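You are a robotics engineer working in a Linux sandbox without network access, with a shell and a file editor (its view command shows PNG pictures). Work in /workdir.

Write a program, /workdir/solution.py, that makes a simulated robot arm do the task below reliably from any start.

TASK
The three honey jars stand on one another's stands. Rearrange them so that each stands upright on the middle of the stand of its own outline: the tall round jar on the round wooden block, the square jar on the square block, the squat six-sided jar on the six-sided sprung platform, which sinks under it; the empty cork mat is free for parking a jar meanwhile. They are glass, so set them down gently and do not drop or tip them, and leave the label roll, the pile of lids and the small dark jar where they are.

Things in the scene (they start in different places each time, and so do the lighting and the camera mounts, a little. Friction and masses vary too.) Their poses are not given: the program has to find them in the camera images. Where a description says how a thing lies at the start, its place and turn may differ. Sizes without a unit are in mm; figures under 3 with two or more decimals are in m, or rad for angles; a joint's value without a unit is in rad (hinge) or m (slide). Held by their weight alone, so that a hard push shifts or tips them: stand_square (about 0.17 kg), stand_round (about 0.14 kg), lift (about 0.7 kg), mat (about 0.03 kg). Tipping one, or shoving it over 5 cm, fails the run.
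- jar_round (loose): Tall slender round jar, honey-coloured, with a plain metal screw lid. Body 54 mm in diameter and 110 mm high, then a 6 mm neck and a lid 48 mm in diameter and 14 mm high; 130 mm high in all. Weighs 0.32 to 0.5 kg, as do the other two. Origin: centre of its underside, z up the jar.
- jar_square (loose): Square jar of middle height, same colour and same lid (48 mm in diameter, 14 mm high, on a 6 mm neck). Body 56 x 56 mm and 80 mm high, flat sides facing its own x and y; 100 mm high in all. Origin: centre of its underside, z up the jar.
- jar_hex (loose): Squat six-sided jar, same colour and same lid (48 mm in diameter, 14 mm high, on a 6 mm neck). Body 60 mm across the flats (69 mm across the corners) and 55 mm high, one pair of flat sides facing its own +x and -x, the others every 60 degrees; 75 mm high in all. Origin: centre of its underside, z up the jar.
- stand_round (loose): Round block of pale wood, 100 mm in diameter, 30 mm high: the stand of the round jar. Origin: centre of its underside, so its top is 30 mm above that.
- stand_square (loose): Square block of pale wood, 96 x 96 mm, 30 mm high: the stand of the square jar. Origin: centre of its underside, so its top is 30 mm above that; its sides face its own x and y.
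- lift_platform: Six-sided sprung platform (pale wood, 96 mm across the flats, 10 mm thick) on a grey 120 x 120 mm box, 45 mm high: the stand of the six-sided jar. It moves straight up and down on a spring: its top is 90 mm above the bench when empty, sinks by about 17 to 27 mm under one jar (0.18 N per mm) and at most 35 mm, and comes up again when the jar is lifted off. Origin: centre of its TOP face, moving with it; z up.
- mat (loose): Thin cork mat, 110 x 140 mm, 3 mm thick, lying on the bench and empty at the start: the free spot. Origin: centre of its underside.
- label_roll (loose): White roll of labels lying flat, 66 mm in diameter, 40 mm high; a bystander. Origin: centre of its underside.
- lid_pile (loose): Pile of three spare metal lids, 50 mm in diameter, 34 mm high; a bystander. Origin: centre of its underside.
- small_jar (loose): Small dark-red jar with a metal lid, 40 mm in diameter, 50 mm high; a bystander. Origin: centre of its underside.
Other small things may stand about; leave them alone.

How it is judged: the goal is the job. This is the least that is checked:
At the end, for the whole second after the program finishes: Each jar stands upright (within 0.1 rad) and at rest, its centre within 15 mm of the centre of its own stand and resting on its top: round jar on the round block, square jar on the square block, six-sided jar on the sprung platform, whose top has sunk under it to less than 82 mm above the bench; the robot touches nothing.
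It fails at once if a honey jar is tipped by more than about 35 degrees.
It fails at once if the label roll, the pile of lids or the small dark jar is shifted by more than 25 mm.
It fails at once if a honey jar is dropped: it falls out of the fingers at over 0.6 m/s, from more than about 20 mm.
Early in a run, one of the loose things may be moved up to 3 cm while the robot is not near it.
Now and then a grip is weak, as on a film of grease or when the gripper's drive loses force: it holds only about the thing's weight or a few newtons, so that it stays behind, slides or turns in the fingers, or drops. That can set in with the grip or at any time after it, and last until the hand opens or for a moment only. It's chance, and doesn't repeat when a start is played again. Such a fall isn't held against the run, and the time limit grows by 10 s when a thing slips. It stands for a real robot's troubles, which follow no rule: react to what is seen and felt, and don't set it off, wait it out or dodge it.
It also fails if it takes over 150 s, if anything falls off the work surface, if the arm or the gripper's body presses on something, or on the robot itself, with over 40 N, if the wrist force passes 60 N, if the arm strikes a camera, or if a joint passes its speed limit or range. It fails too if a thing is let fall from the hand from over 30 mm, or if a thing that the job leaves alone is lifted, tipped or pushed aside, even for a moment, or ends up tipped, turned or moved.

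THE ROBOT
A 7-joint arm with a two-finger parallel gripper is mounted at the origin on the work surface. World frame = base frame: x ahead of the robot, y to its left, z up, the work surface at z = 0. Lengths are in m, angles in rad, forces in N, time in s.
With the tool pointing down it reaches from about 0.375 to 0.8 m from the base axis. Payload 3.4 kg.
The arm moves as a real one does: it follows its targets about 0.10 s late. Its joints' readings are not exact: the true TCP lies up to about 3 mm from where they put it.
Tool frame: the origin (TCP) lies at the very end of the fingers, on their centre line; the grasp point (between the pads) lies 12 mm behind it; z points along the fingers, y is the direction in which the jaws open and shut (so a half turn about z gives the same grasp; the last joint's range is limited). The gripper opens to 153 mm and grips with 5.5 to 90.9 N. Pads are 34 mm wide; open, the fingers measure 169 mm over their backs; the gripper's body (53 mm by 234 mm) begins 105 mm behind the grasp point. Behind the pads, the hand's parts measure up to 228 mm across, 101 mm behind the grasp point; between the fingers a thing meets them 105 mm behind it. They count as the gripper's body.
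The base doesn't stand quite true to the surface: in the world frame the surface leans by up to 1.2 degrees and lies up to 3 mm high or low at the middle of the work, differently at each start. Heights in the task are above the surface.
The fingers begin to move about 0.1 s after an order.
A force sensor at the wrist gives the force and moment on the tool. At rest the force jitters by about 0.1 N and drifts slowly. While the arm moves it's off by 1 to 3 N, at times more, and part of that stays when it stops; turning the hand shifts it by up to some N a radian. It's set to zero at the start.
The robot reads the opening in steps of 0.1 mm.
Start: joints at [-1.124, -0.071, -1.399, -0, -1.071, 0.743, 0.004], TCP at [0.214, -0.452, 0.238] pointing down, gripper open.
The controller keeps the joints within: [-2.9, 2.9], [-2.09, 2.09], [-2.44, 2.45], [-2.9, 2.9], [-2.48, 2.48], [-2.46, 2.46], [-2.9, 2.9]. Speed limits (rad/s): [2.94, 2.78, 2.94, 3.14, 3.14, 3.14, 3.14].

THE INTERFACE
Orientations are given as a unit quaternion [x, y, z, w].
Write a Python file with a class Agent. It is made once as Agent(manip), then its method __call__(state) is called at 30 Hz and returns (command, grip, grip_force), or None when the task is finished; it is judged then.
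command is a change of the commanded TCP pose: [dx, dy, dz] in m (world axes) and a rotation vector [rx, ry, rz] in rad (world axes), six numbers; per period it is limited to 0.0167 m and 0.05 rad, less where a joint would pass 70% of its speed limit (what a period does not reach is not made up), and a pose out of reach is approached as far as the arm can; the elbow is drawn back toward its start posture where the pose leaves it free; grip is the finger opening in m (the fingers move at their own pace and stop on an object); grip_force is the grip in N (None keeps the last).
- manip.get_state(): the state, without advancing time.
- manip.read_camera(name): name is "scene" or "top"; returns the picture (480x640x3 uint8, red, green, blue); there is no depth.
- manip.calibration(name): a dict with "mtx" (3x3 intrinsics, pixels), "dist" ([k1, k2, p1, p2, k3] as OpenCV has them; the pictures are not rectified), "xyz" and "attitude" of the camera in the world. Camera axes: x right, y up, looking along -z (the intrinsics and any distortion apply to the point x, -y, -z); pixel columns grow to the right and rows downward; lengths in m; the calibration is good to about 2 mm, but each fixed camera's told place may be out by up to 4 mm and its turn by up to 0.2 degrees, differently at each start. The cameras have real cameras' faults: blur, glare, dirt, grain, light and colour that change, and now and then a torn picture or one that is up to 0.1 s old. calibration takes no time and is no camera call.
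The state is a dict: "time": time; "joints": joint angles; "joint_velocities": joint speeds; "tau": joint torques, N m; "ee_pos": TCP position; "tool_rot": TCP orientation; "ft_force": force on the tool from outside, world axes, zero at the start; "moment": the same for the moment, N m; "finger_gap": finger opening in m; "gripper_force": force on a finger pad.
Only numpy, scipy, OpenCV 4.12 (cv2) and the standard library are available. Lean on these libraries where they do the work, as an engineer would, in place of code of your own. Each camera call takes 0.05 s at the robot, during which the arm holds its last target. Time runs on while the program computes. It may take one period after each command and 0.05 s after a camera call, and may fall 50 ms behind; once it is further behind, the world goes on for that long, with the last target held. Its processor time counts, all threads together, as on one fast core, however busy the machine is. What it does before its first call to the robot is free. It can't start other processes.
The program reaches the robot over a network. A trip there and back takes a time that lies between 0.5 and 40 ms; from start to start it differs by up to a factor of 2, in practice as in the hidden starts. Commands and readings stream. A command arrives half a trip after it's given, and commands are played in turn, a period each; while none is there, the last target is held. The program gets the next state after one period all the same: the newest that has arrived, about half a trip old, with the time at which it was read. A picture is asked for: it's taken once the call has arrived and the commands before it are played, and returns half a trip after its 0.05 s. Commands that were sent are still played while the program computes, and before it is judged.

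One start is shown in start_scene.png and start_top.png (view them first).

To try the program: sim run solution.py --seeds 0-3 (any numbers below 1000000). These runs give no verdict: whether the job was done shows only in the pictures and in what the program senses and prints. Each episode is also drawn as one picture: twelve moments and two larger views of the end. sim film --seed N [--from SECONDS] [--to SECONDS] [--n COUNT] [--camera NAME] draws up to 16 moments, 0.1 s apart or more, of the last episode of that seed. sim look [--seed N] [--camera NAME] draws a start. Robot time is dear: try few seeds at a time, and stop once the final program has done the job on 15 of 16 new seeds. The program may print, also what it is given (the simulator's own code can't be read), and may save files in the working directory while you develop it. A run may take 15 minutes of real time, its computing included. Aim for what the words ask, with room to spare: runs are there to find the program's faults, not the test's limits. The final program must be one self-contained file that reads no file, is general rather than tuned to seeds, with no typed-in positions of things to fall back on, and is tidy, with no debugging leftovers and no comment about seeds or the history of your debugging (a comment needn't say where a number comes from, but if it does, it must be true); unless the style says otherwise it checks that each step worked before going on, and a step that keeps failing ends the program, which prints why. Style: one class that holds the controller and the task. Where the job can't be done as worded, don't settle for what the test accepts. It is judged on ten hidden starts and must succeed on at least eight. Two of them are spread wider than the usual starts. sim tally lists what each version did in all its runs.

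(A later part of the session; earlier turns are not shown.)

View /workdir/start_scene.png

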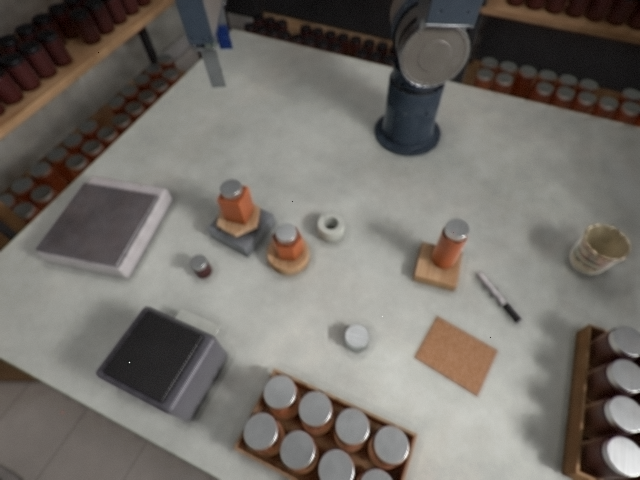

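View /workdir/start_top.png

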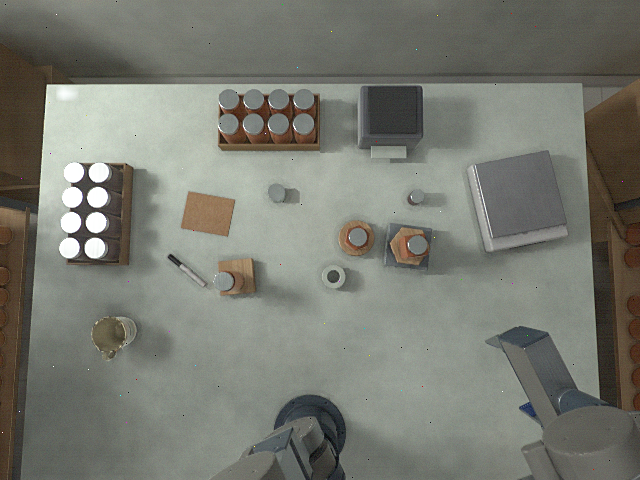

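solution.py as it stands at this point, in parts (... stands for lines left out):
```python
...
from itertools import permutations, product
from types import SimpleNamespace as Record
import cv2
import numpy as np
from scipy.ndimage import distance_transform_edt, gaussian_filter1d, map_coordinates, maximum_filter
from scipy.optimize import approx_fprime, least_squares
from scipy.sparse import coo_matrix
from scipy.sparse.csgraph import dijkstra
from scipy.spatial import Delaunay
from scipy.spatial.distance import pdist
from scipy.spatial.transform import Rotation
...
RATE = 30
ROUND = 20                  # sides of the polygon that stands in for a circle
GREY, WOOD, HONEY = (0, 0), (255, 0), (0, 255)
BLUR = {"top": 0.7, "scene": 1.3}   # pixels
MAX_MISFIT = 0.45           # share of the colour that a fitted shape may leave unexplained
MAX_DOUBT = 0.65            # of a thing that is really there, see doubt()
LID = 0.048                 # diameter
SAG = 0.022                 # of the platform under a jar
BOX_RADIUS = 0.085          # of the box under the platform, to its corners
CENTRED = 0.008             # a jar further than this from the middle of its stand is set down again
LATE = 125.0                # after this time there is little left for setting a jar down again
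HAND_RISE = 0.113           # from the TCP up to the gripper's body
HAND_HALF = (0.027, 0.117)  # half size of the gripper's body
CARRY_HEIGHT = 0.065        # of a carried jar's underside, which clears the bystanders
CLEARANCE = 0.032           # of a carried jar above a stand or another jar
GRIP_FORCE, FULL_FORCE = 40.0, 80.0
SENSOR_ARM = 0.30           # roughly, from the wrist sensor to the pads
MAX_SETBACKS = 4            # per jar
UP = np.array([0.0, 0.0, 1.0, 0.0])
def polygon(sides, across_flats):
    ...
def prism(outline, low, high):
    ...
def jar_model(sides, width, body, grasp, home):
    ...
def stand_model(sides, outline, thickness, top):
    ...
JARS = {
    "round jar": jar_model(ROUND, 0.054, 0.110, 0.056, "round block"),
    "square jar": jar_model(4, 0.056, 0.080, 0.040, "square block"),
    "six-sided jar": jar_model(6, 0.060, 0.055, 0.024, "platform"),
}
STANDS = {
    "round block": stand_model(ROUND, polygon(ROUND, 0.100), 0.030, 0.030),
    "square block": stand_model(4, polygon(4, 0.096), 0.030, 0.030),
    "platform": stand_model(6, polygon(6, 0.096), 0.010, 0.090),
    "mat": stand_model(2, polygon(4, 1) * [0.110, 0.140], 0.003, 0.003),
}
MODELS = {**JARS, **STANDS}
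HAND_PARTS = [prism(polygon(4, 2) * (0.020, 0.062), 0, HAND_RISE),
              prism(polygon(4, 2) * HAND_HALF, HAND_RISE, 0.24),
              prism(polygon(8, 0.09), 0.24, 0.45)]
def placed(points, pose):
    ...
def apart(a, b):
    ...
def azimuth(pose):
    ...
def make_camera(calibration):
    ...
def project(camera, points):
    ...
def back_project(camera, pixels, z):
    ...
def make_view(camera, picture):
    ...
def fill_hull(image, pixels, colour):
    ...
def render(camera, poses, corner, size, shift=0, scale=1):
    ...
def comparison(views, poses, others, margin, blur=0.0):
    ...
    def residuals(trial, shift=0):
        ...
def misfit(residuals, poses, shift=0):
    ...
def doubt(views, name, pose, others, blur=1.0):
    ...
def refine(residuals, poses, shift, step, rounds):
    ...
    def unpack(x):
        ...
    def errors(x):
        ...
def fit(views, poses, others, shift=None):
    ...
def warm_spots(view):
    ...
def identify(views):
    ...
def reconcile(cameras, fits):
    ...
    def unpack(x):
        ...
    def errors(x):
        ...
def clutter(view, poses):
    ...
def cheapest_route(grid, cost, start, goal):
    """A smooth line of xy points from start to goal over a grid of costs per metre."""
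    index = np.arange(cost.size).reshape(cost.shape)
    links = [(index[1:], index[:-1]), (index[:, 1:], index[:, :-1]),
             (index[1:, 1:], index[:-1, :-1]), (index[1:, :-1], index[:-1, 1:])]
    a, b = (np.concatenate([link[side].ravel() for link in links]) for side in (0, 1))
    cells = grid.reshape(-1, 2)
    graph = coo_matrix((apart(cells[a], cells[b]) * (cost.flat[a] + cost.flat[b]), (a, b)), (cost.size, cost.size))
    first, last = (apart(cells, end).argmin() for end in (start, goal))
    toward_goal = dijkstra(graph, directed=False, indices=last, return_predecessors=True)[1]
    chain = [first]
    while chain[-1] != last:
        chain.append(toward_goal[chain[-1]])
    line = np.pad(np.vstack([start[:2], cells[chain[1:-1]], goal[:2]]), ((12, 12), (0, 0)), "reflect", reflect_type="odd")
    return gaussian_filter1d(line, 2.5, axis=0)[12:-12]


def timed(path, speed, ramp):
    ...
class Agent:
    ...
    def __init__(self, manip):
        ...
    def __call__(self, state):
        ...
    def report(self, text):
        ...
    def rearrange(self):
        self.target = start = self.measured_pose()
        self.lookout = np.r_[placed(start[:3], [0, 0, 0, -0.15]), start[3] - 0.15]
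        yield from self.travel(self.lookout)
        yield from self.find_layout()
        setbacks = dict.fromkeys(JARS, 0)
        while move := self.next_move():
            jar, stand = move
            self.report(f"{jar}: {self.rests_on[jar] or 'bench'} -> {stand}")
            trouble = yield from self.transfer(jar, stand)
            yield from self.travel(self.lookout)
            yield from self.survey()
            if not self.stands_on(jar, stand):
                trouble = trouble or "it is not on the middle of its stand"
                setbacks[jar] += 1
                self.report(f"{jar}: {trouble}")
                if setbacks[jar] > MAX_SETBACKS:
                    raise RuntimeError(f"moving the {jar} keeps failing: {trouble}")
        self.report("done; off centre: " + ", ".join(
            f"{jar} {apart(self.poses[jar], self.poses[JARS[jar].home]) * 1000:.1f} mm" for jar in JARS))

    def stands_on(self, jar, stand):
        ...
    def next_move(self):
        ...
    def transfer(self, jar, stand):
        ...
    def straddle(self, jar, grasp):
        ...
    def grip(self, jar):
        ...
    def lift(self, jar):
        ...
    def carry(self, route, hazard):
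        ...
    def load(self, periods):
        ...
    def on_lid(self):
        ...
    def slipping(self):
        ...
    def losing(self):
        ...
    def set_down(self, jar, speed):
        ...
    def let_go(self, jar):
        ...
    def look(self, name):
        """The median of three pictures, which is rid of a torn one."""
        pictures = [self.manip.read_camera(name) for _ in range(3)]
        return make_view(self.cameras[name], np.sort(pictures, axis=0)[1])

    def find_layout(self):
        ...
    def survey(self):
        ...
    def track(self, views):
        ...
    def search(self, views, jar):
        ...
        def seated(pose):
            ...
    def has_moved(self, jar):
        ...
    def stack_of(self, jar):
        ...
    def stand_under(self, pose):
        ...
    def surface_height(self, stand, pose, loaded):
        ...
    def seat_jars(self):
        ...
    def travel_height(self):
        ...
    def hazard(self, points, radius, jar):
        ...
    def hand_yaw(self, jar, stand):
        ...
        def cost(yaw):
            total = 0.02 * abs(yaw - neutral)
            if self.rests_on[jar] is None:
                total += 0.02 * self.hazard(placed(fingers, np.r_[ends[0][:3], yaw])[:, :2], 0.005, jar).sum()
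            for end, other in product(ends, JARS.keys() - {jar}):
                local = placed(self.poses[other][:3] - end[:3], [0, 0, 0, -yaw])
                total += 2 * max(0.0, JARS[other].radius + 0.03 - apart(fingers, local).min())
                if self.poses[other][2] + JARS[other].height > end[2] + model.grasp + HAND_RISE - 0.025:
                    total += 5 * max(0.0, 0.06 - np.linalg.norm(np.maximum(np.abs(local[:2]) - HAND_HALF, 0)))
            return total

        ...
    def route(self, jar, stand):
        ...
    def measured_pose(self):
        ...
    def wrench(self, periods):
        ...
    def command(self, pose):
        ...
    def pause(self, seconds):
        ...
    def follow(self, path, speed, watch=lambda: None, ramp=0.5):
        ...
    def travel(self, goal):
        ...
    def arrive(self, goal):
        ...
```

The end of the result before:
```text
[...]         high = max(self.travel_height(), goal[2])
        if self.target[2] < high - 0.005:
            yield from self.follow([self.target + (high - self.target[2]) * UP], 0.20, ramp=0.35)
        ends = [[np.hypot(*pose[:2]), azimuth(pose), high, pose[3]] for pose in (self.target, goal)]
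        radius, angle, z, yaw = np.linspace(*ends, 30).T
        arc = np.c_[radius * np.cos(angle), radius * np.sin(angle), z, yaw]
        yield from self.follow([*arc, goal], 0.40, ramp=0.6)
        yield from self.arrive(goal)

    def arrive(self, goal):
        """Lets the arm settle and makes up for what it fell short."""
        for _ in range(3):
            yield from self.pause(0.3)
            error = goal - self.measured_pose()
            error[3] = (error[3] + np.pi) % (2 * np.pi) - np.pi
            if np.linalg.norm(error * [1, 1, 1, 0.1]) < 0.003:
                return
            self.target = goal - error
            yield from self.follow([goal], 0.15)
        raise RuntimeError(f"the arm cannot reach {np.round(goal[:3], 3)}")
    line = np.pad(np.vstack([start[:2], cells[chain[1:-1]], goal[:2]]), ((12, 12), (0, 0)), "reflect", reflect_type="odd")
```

```bash
cd /workdir; python3 - <<'E'
s=open('solution.py').read()
def rep(a,b):
    global s
    assert s.count(a)==1,(s.count(a),a)
    s=s.replace(a,b)
rep('''    line = np.pad(np.vstack([start[:2], cells[chain[1:-1]], goal[:2]]), ((12, 12), (0, 0)), "reflect", reflect_type="odd")
''','''    line = np.vstack([start[:2], cells[chain[1:-1]], goal[:2]])
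    line = np.pad(line, ((12, 12), (0, 0)), "reflect", reflect_type="odd")
''')
rep('''            if not self.stands_on(jar, stand):
                trouble = trouble or "it is not on the middle of its stand"
                setbacks[jar] += 1
                self.report(f"{jar}: {trouble}")
                if setbacks[jar] > MAX_SETBACKS:
''','''            if trouble or not self.stands_on(jar, stand):
                trouble = trouble or "it is not on the middle of its stand"
                setbacks[jar] += 1
                self.report(f"{jar}: {trouble}")
                if setbacks[jar] > MAX_SETBACKS and not self.stands_on(jar, stand):
''')
rep('''            for end, other in product(ends, JARS.keys() - {jar}):
                local = placed(self.poses[other][:3] - end[:3], [0, 0, 0, -yaw])
                total += 2 * max(0.0, JARS[other].radius + 0.03 - apart(fingers, local).min())
                if self.poses[other][2] + JARS[other].height > end''','''            for end, other in product(ends, (JARS.keys() | {"platform"}) - {jar, stand, self.rests_on[jar]}):
                local = placed(self.poses[other][:3] - end[:3], [0, 0, 0, -yaw])
                total += 2 * max(0.0, MODELS[other].radius + 0.03 - apart(fingers, local).min())
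                if self.poses[other][2] + MODELS[other].height > end''')
rep("The median of three pictures, which is rid of a torn one.","The median of three pictures, so that a torn one does no harm.")
open('solution.py','w').write(s)
E
sim run solution.py --seeds 100-107 | tee f1.txt | grep -v drawn
```

```text
seed 100: ran (96.32 s, 4.4 s of it while the program computed)
  peaks (forces smoothed over 0.04 s; joint_speed as a share of its limit): {'wrist_N': 10.92, 'joint_speed': 0.25}
  printed:
      4.2 s  round jar: square block -> mat
     27.3 s  square jar: platform -> square block
     53.5 s  six-sided jar: round block -> platform
     73.6 s  round jar: mat -> round block
     94.9 s  done; off centre: round jar 1.7 mm, square jar 1.7 mm, six-sided jar 3.0 mm
seed 101: ran (110.01 s, 5.43 s of it while the program computed)
  peaks (forces smoothed over 0.04 s; joint_speed as a share of its limit): {'wrist_N': 13.38, 'joint_speed': 0.28}
  printed:
      4.7 s  round jar: square block -> mat
     19.2 s  round jar: the grip went weak
     19.2 s  round jar: square block -> mat
     43.3 s  square jar: platform -> square block
     65.7 s  six-sided jar: round block -> platform
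     87.1 s  round jar: mat -> round block
    108.6 s  done; off centre: round jar 1.6 mm, square jar 1.0 mm, six-sided jar 1.0 mm
seed 102: ran (96.34 s, 4.42 s of it while the program computed)
  peaks (forces smoothed over 0.04 s; joint_speed as a share of its limit): {'wrist_N': 11.81, 'joint_speed': 0.25}
  printed:
      4.5 s  round jar: square block -> mat
     28.0 s  square jar: platform -> square block
     49.0 s  six-sided jar: round block -> platform
     71.3 s  round jar: mat -> round block
     95.0 s  done; off centre: round jar 1.3 mm, square jar 1.9 mm, six-sided jar 1.3 mm
seed 103: ran (97.76 s, 4.53 s of it while the program computed)
  peaks (forces smoothed over 0.04 s; joint_speed as a share of its limit): {'wrist_N': 12.48, 'joint_speed': 0.26}
  printed:
      4.7 s  round jar: square block -> mat
     33.2 s  square jar: platform -> square block
     55.0 s  six-sided jar: round block -> platform
     75.3 s  round jar: mat -> round block
     96.4 s  done; off centre: round jar 1.5 mm, square jar 0.9 mm, six-sided jar 1.3 mm
seed 104: ran (95.72 s, 4.2 s of it while the program computed)
  peaks (forces smoothed over 0.04 s; joint_speed as a share of its limit): {'wrist_N': 12.01, 'joint_speed': 0.27}
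  printed:
      3.9 s  round jar: square block -> mat
     26.6 s  square jar: platform -> square block
     49.0 s  six-sided jar: round block -> platform
     70.6 s  round jar: mat -> round block
     94.3 s  done; off centre: round jar 1.2 mm, square jar 0.8 mm, six-sided jar 1.3 mm
seed 105: ran (117.78 s, 4.38 s of it while the program computed)
  peaks (forces smoothed over 0.04 s; joint_speed as a share of its limit): {'wrist_N': 7.74, 'joint_speed': 0.26}
  printed:
      4.4 s  round jar: square block -> mat
     30.5 s  square jar: platform -> square block
     56.3 s  six-sided jar: round block -> platform
     77.8 s  round jar: mat -> round block
     93.4 s  round jar: the grip went weak
     93.4 s  round jar: mat -> round block
    116.4 s  done; off centre: round jar 1.3 mm, square jar 2.9 mm, six-sided jar 0.9 mm
seed 106: ran (95.74 s, 5.55 s of it while the program computed)
  peaks (forces smoothed over 0.04 s; joint_speed as a share of its limit): {'wrist_N': 10.95, 'joint_speed': 0.24}
  printed:
      5.4 s  round jar: square block -> mat
     27.0 s  square jar: platform -> square block
     52.1 s  six-sided jar: round block -> platform
     73.4 s  round jar: mat -> round block
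     94.3 s  done; off centre: round jar 0.8 mm, square jar 3.4 mm, six-sided jar 1.4 mm
seed 107: ran (99.37 s, 6.1 s of it while the program computed)
  peaks (forces smoothed over 0.04 s; joint_speed as a share of its limit): {'wrist_N': 13.31, 'joint_speed': 0.27}
  printed:
      5.3 s  round jar: square block -> mat
     28.3 s  square jar: platform -> square block
     53.8 s  six-sided jar: round block -> platform
     74.5 s  round jar: mat -> round block
     98.0 s  done; off centre: round jar 1.1 mm, square jar 2.2 mm, six-sided jar 2.0 mm
8 run
```

```bash
cd /workdir; sim run solution.py --seeds 108-115 | tee f2.txt | grep -v -e drawn -e '->' -e printed
python3 - <<'E'
import re,cv2,numpy as np
t=open('f1.txt').read()+open('f2.txt').read()
F=re.findall(r'seed (\d+) drawn, picture: (\S+)',t)
A=[];D=[]
for s,f in F:
    im=cv2.imread(f); e=im[675+130:675+400,600+110:600+510].copy(); cv2.putText(e,s,(5,22),0,.7,(0,0,255),2); A.append(e)
    a,b=[cv2.cvtColor(x,cv2.COLOR_BGR2GRAY) for x in(im[0:225,0:300],im[450:675,900:1200])]
    d=cv2.resize(np.dstack([a,a,b])[45:205,20:280],(400,246),interpolation=cv2.INTER_CUBIC); cv2.putText(d,s,(5,22),0,.7,(0,0,255),2); D.append(d)
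for n,X in(('end',A),('diff',D)): cv2.imwrite(f'pics/{n}.png',np.vstack([np.hstack(X[i:i+4]) for i in range(0,16,4)]))
E
```

View /workdir/pics/end.png

View /workdir/pics/diff.png

```text
seed 108: ran (97.96 s, 3.59 s of it while the program computed)
  peaks (forces smoothed over 0.04 s; joint_speed as a share of its limit): {'wrist_N': 10.57, 'joint_speed': 0.25}
     96.6 s  done; off centre: round jar 0.5 mm, square jar 0.8 mm, six-sided jar 3.4 mm
seed 109: ran (95.13 s, 5.12 s of it while the program computed)
  peaks (forces smoothed over 0.04 s; joint_speed as a share of its limit): {'wrist_N': 10.52, 'joint_speed': 0.24}
     93.8 s  done; off centre: round jar 0.6 mm, square jar 2.6 mm, six-sided jar 3.1 mm
seed 110: ran (106.27 s, 5.27 s of it while the program computed)
  peaks (forces smoothed over 0.04 s; joint_speed as a share of its limit): {'wrist_N': 13.67, 'joint_speed': 0.25}
    104.9 s  done; off centre: round jar 1.3 mm, square jar 2.3 mm, six-sided jar 4.3 mm
seed 111: ran (100.9 s, 4.19 s of it while the program computed)
  peaks (forces smoothed over 0.04 s; joint_speed as a share of its limit): {'wrist_N': 11.87, 'joint_speed': 0.25}
     99.5 s  done; off centre: round jar 2.4 mm, square jar 1.8 mm, six-sided jar 2.5 mm
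seed 112: ran (104.37 s, 4.59 s of it while the program computed)
  peaks (forces smoothed over 0.04 s; joint_speed as a share of its limit): {'wrist_N': 10.6, 'joint_speed': 0.25}
    102.9 s  done; off centre: round jar 1.6 mm, square jar 1.6 mm, six-sided jar 1.6 mm
seed 113: ran (96.66 s, 3.35 s of it while the program computed)
  peaks (forces smoothed over 0.04 s; joint_speed as a share of its limit): {'wrist_N': 12.97, 'joint_speed': 0.27}
     95.3 s  done; off centre: round jar 1.7 mm, square jar 2.7 mm, six-sided jar 1.8 mm
seed 114: ran (99.8 s, 3.96 s of it while the program computed)
  peaks (forces smoothed over 0.04 s; joint_speed as a share of its limit): {'wrist_N': 10.15, 'joint_speed': 0.25}
     98.4 s  done; off centre: round jar 1.0 mm, square jar 1.4 mm, six-sided jar 3.9 mm
seed 115: ran (99.78 s, 4.87 s of it while the program computed)
  peaks (forces smoothed over 0.04 s; joint_speed as a share of its limit): {'wrist_N': 14.51, 'joint_speed': 0.25}
     98.3 s  done; off centre: round jar 1.7 mm, square jar 2.6 mm, six-sided jar 0.5 mm
8 run
```

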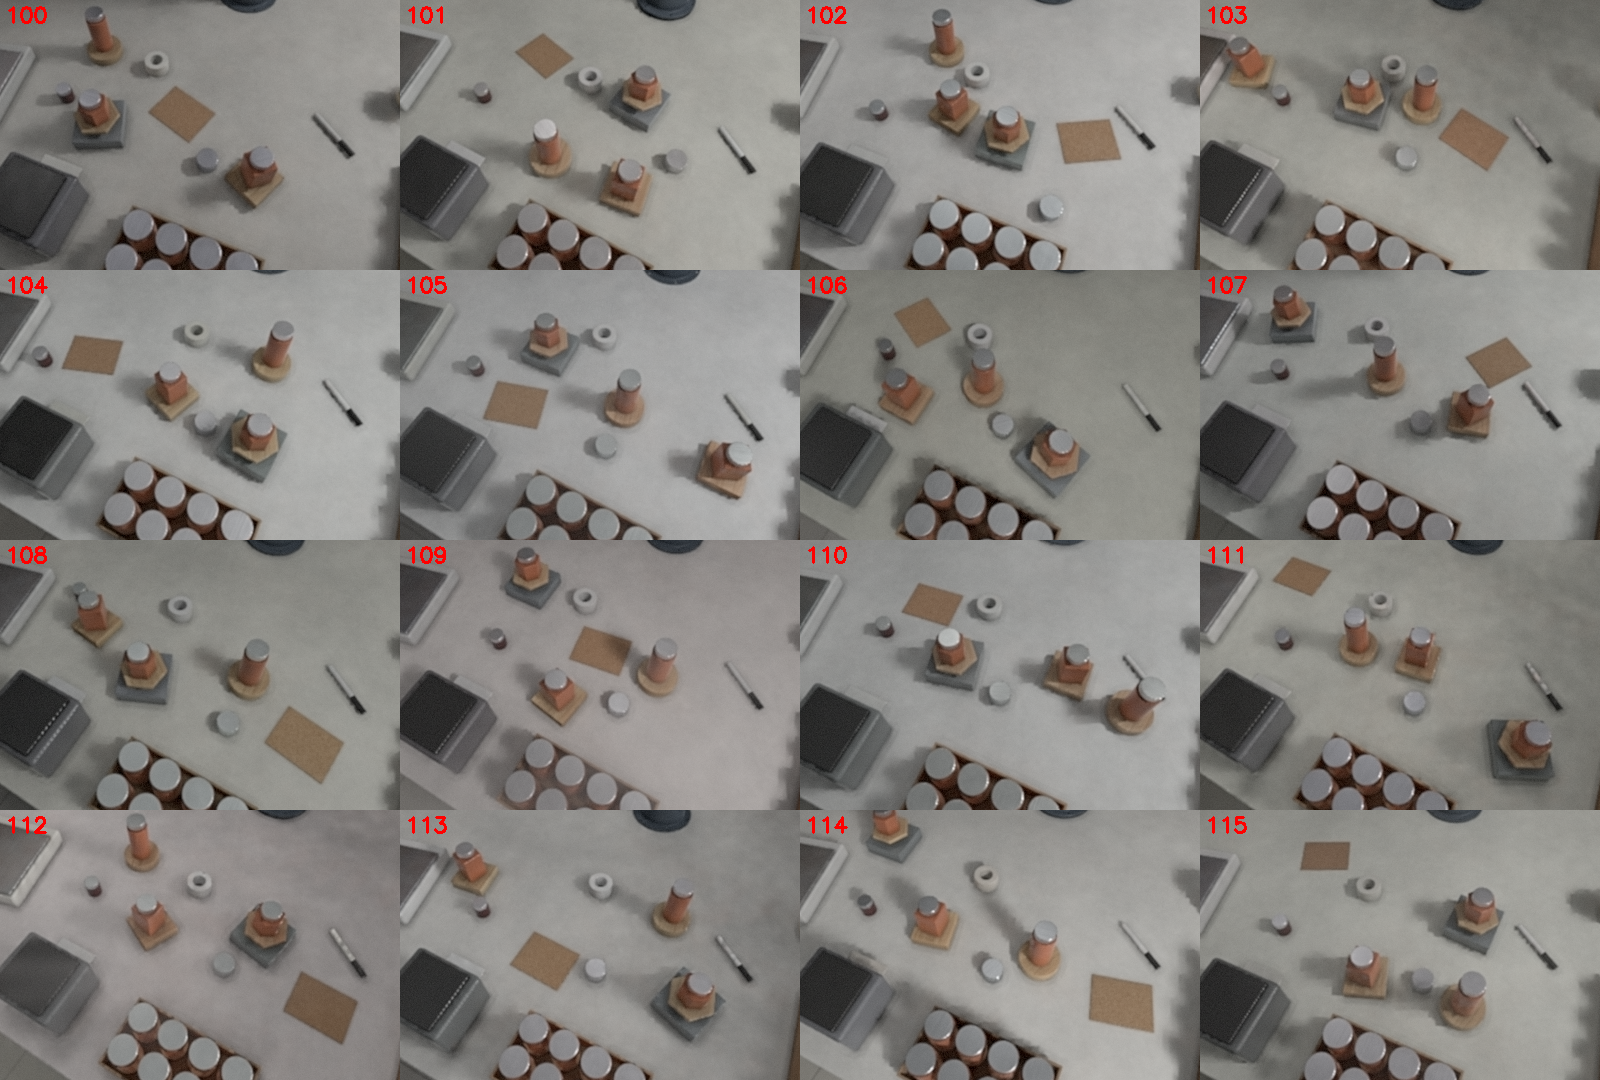

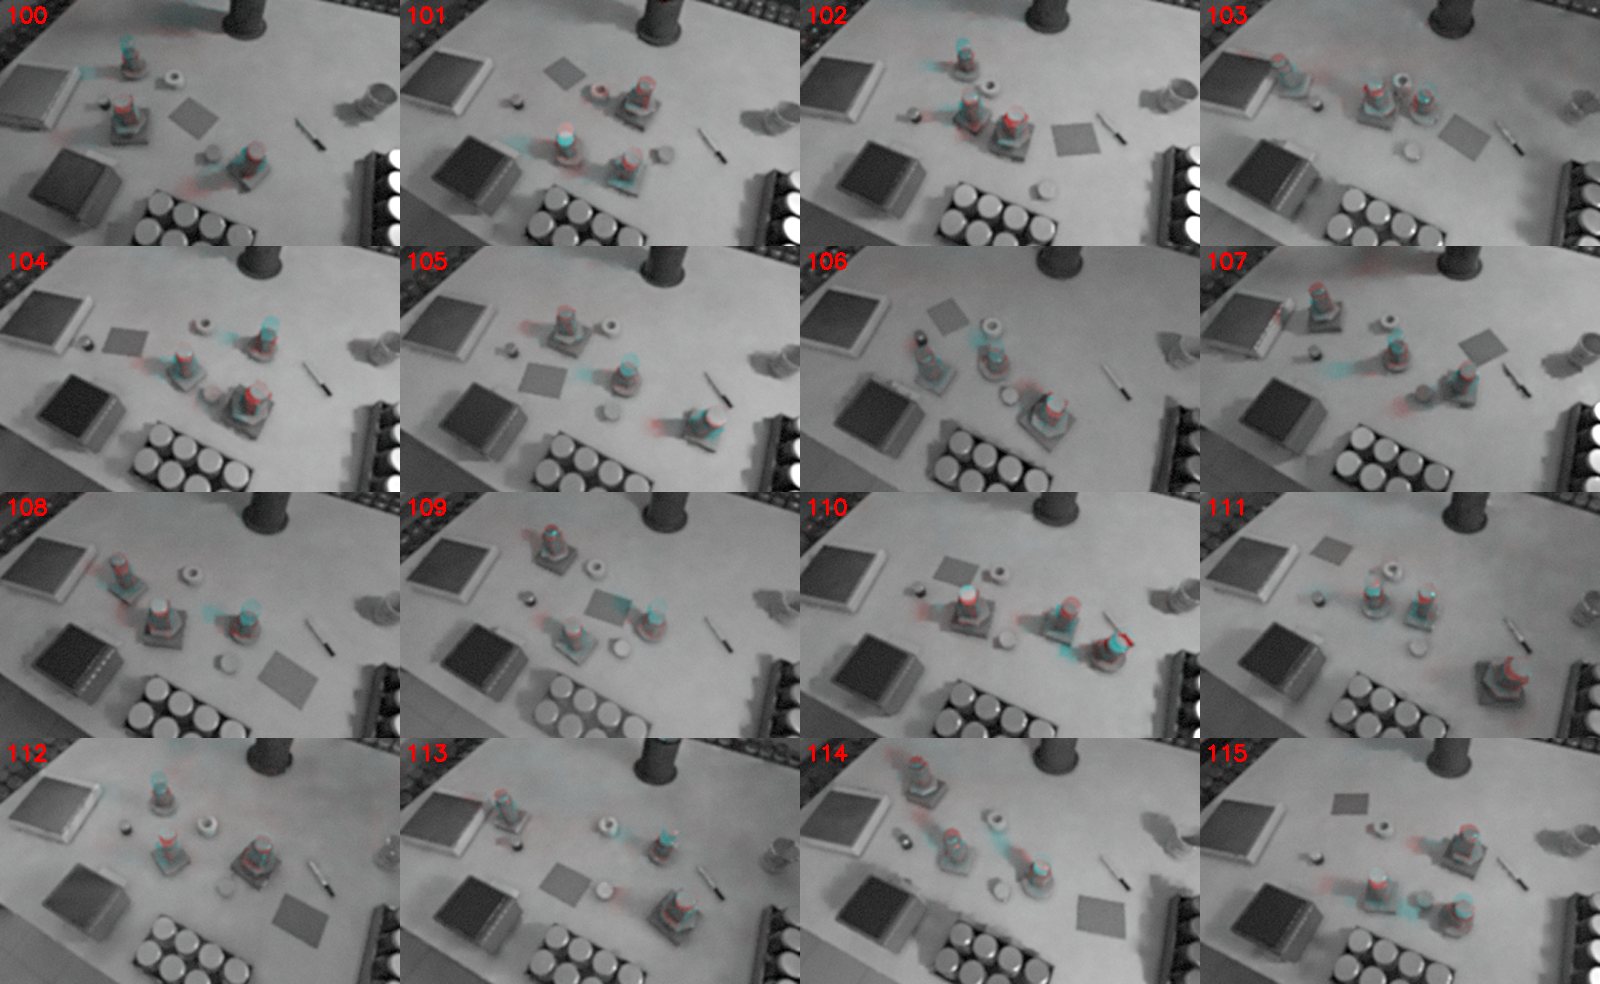

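```bash
cd /workdir; sim tally; sim film --seed 101 --from 11.5 --to 16.3 --n 8; sim film --seed 105 --from 84.5 --to 89.5 --n 8; python3 - <<'E'
import cv2,glob,numpy as np,os
cv2.imwrite('/workdir/pics/z.png',cv2.resize(np.vstack([cv2.imread(max(glob.glob(f'/workdir/pics/part_*_{s}.png'),key=os.path.getmtime)) for s in(101,105)]),None,fx=1.5,fy=1.5,interpolation=cv2.INTER_CUBIC))
E
grep -n -i -e seed -e pickle -e 'open(' solution.py
```

View /workdir/pics/z.png

```text
version 1, cap.py: 2 runs, on seeds 0-1; peak wrist force 0 N, highest fall 0 mm, largest shift of a thing to be left alone 0 mm
version 2, cap.py: 18 runs, on seeds 2-19; peak wrist force 0 N, highest fall 0 mm, largest shift of a thing to be left alone 0 mm
version 3, exp.py: 1 runs, on seeds 3; peak wrist force 29 N, highest fall 0 mm, largest shift of a thing to be left alone 0 mm
version 4, dev.py: 2 runs, on seeds 0-1; peak wrist force 11 N, highest fall 0 mm, largest shift of a thing to be left alone 0 mm
version 5, dev.py: 8 runs, on seeds 2-9; peak wrist force 29 N, highest fall 0 mm, largest shift of a thing to be left alone 0 mm
version 6, dev.py: 8 runs, on seeds 10-17; peak wrist force 12 N, highest fall 0 mm, largest shift of a thing to be left alone 0 mm
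version 7, dev.py: 3 runs, on seeds 20-22; peak wrist force 11 N, highest fall 60 mm, largest shift of a thing to be left alone 14 mm
version 8, exp.py: 1 runs, on seeds 3; peak wrist force 2 N, highest fall 0 mm, largest shift of a thing to be left alone 0 mm
version 9, dev.py: 3 runs, on seeds 23-25; peak wrist force 30 N, highest fall 46 mm, largest shift of a thing to be left alone 3 mm
version 10, solution.py as it stands: 16 runs, on seeds 100-115; peak wrist force 14 N, highest fall 0 mm, largest shift of a thing to be left alone 0 mm
picture: /workdir/pics/part_5_101.png
picture: /workdir/pics/part_6_105.png
```

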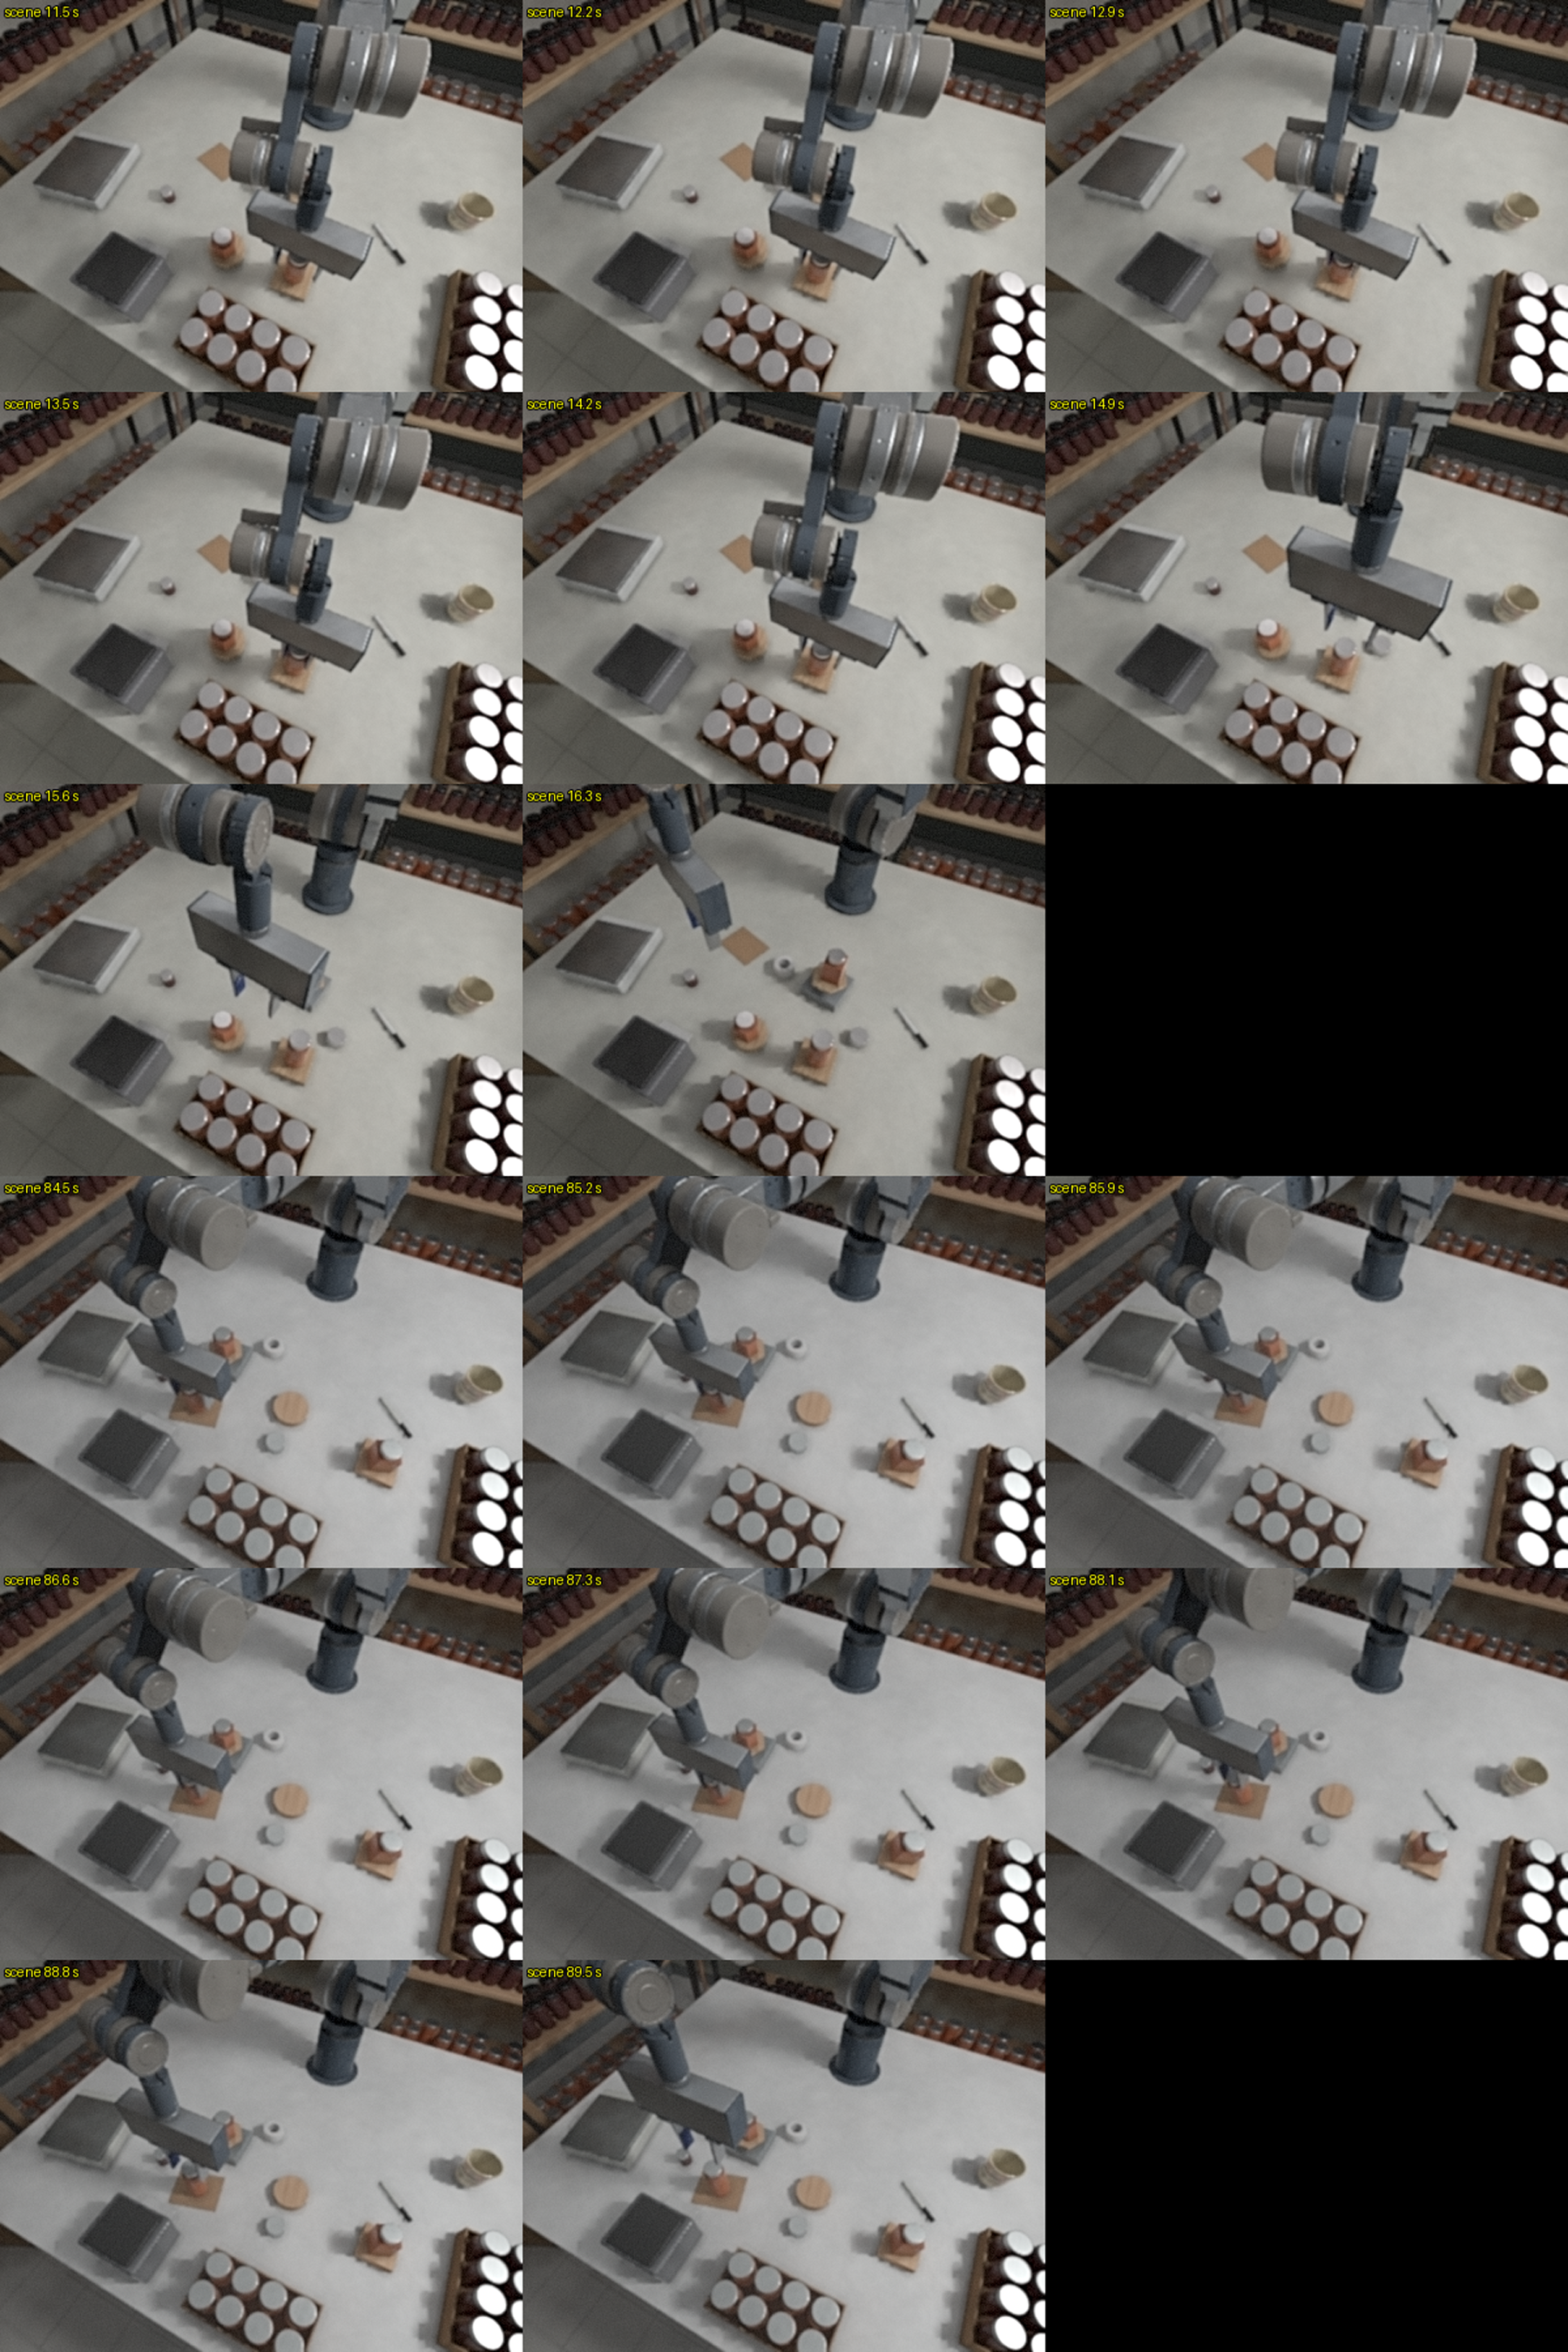

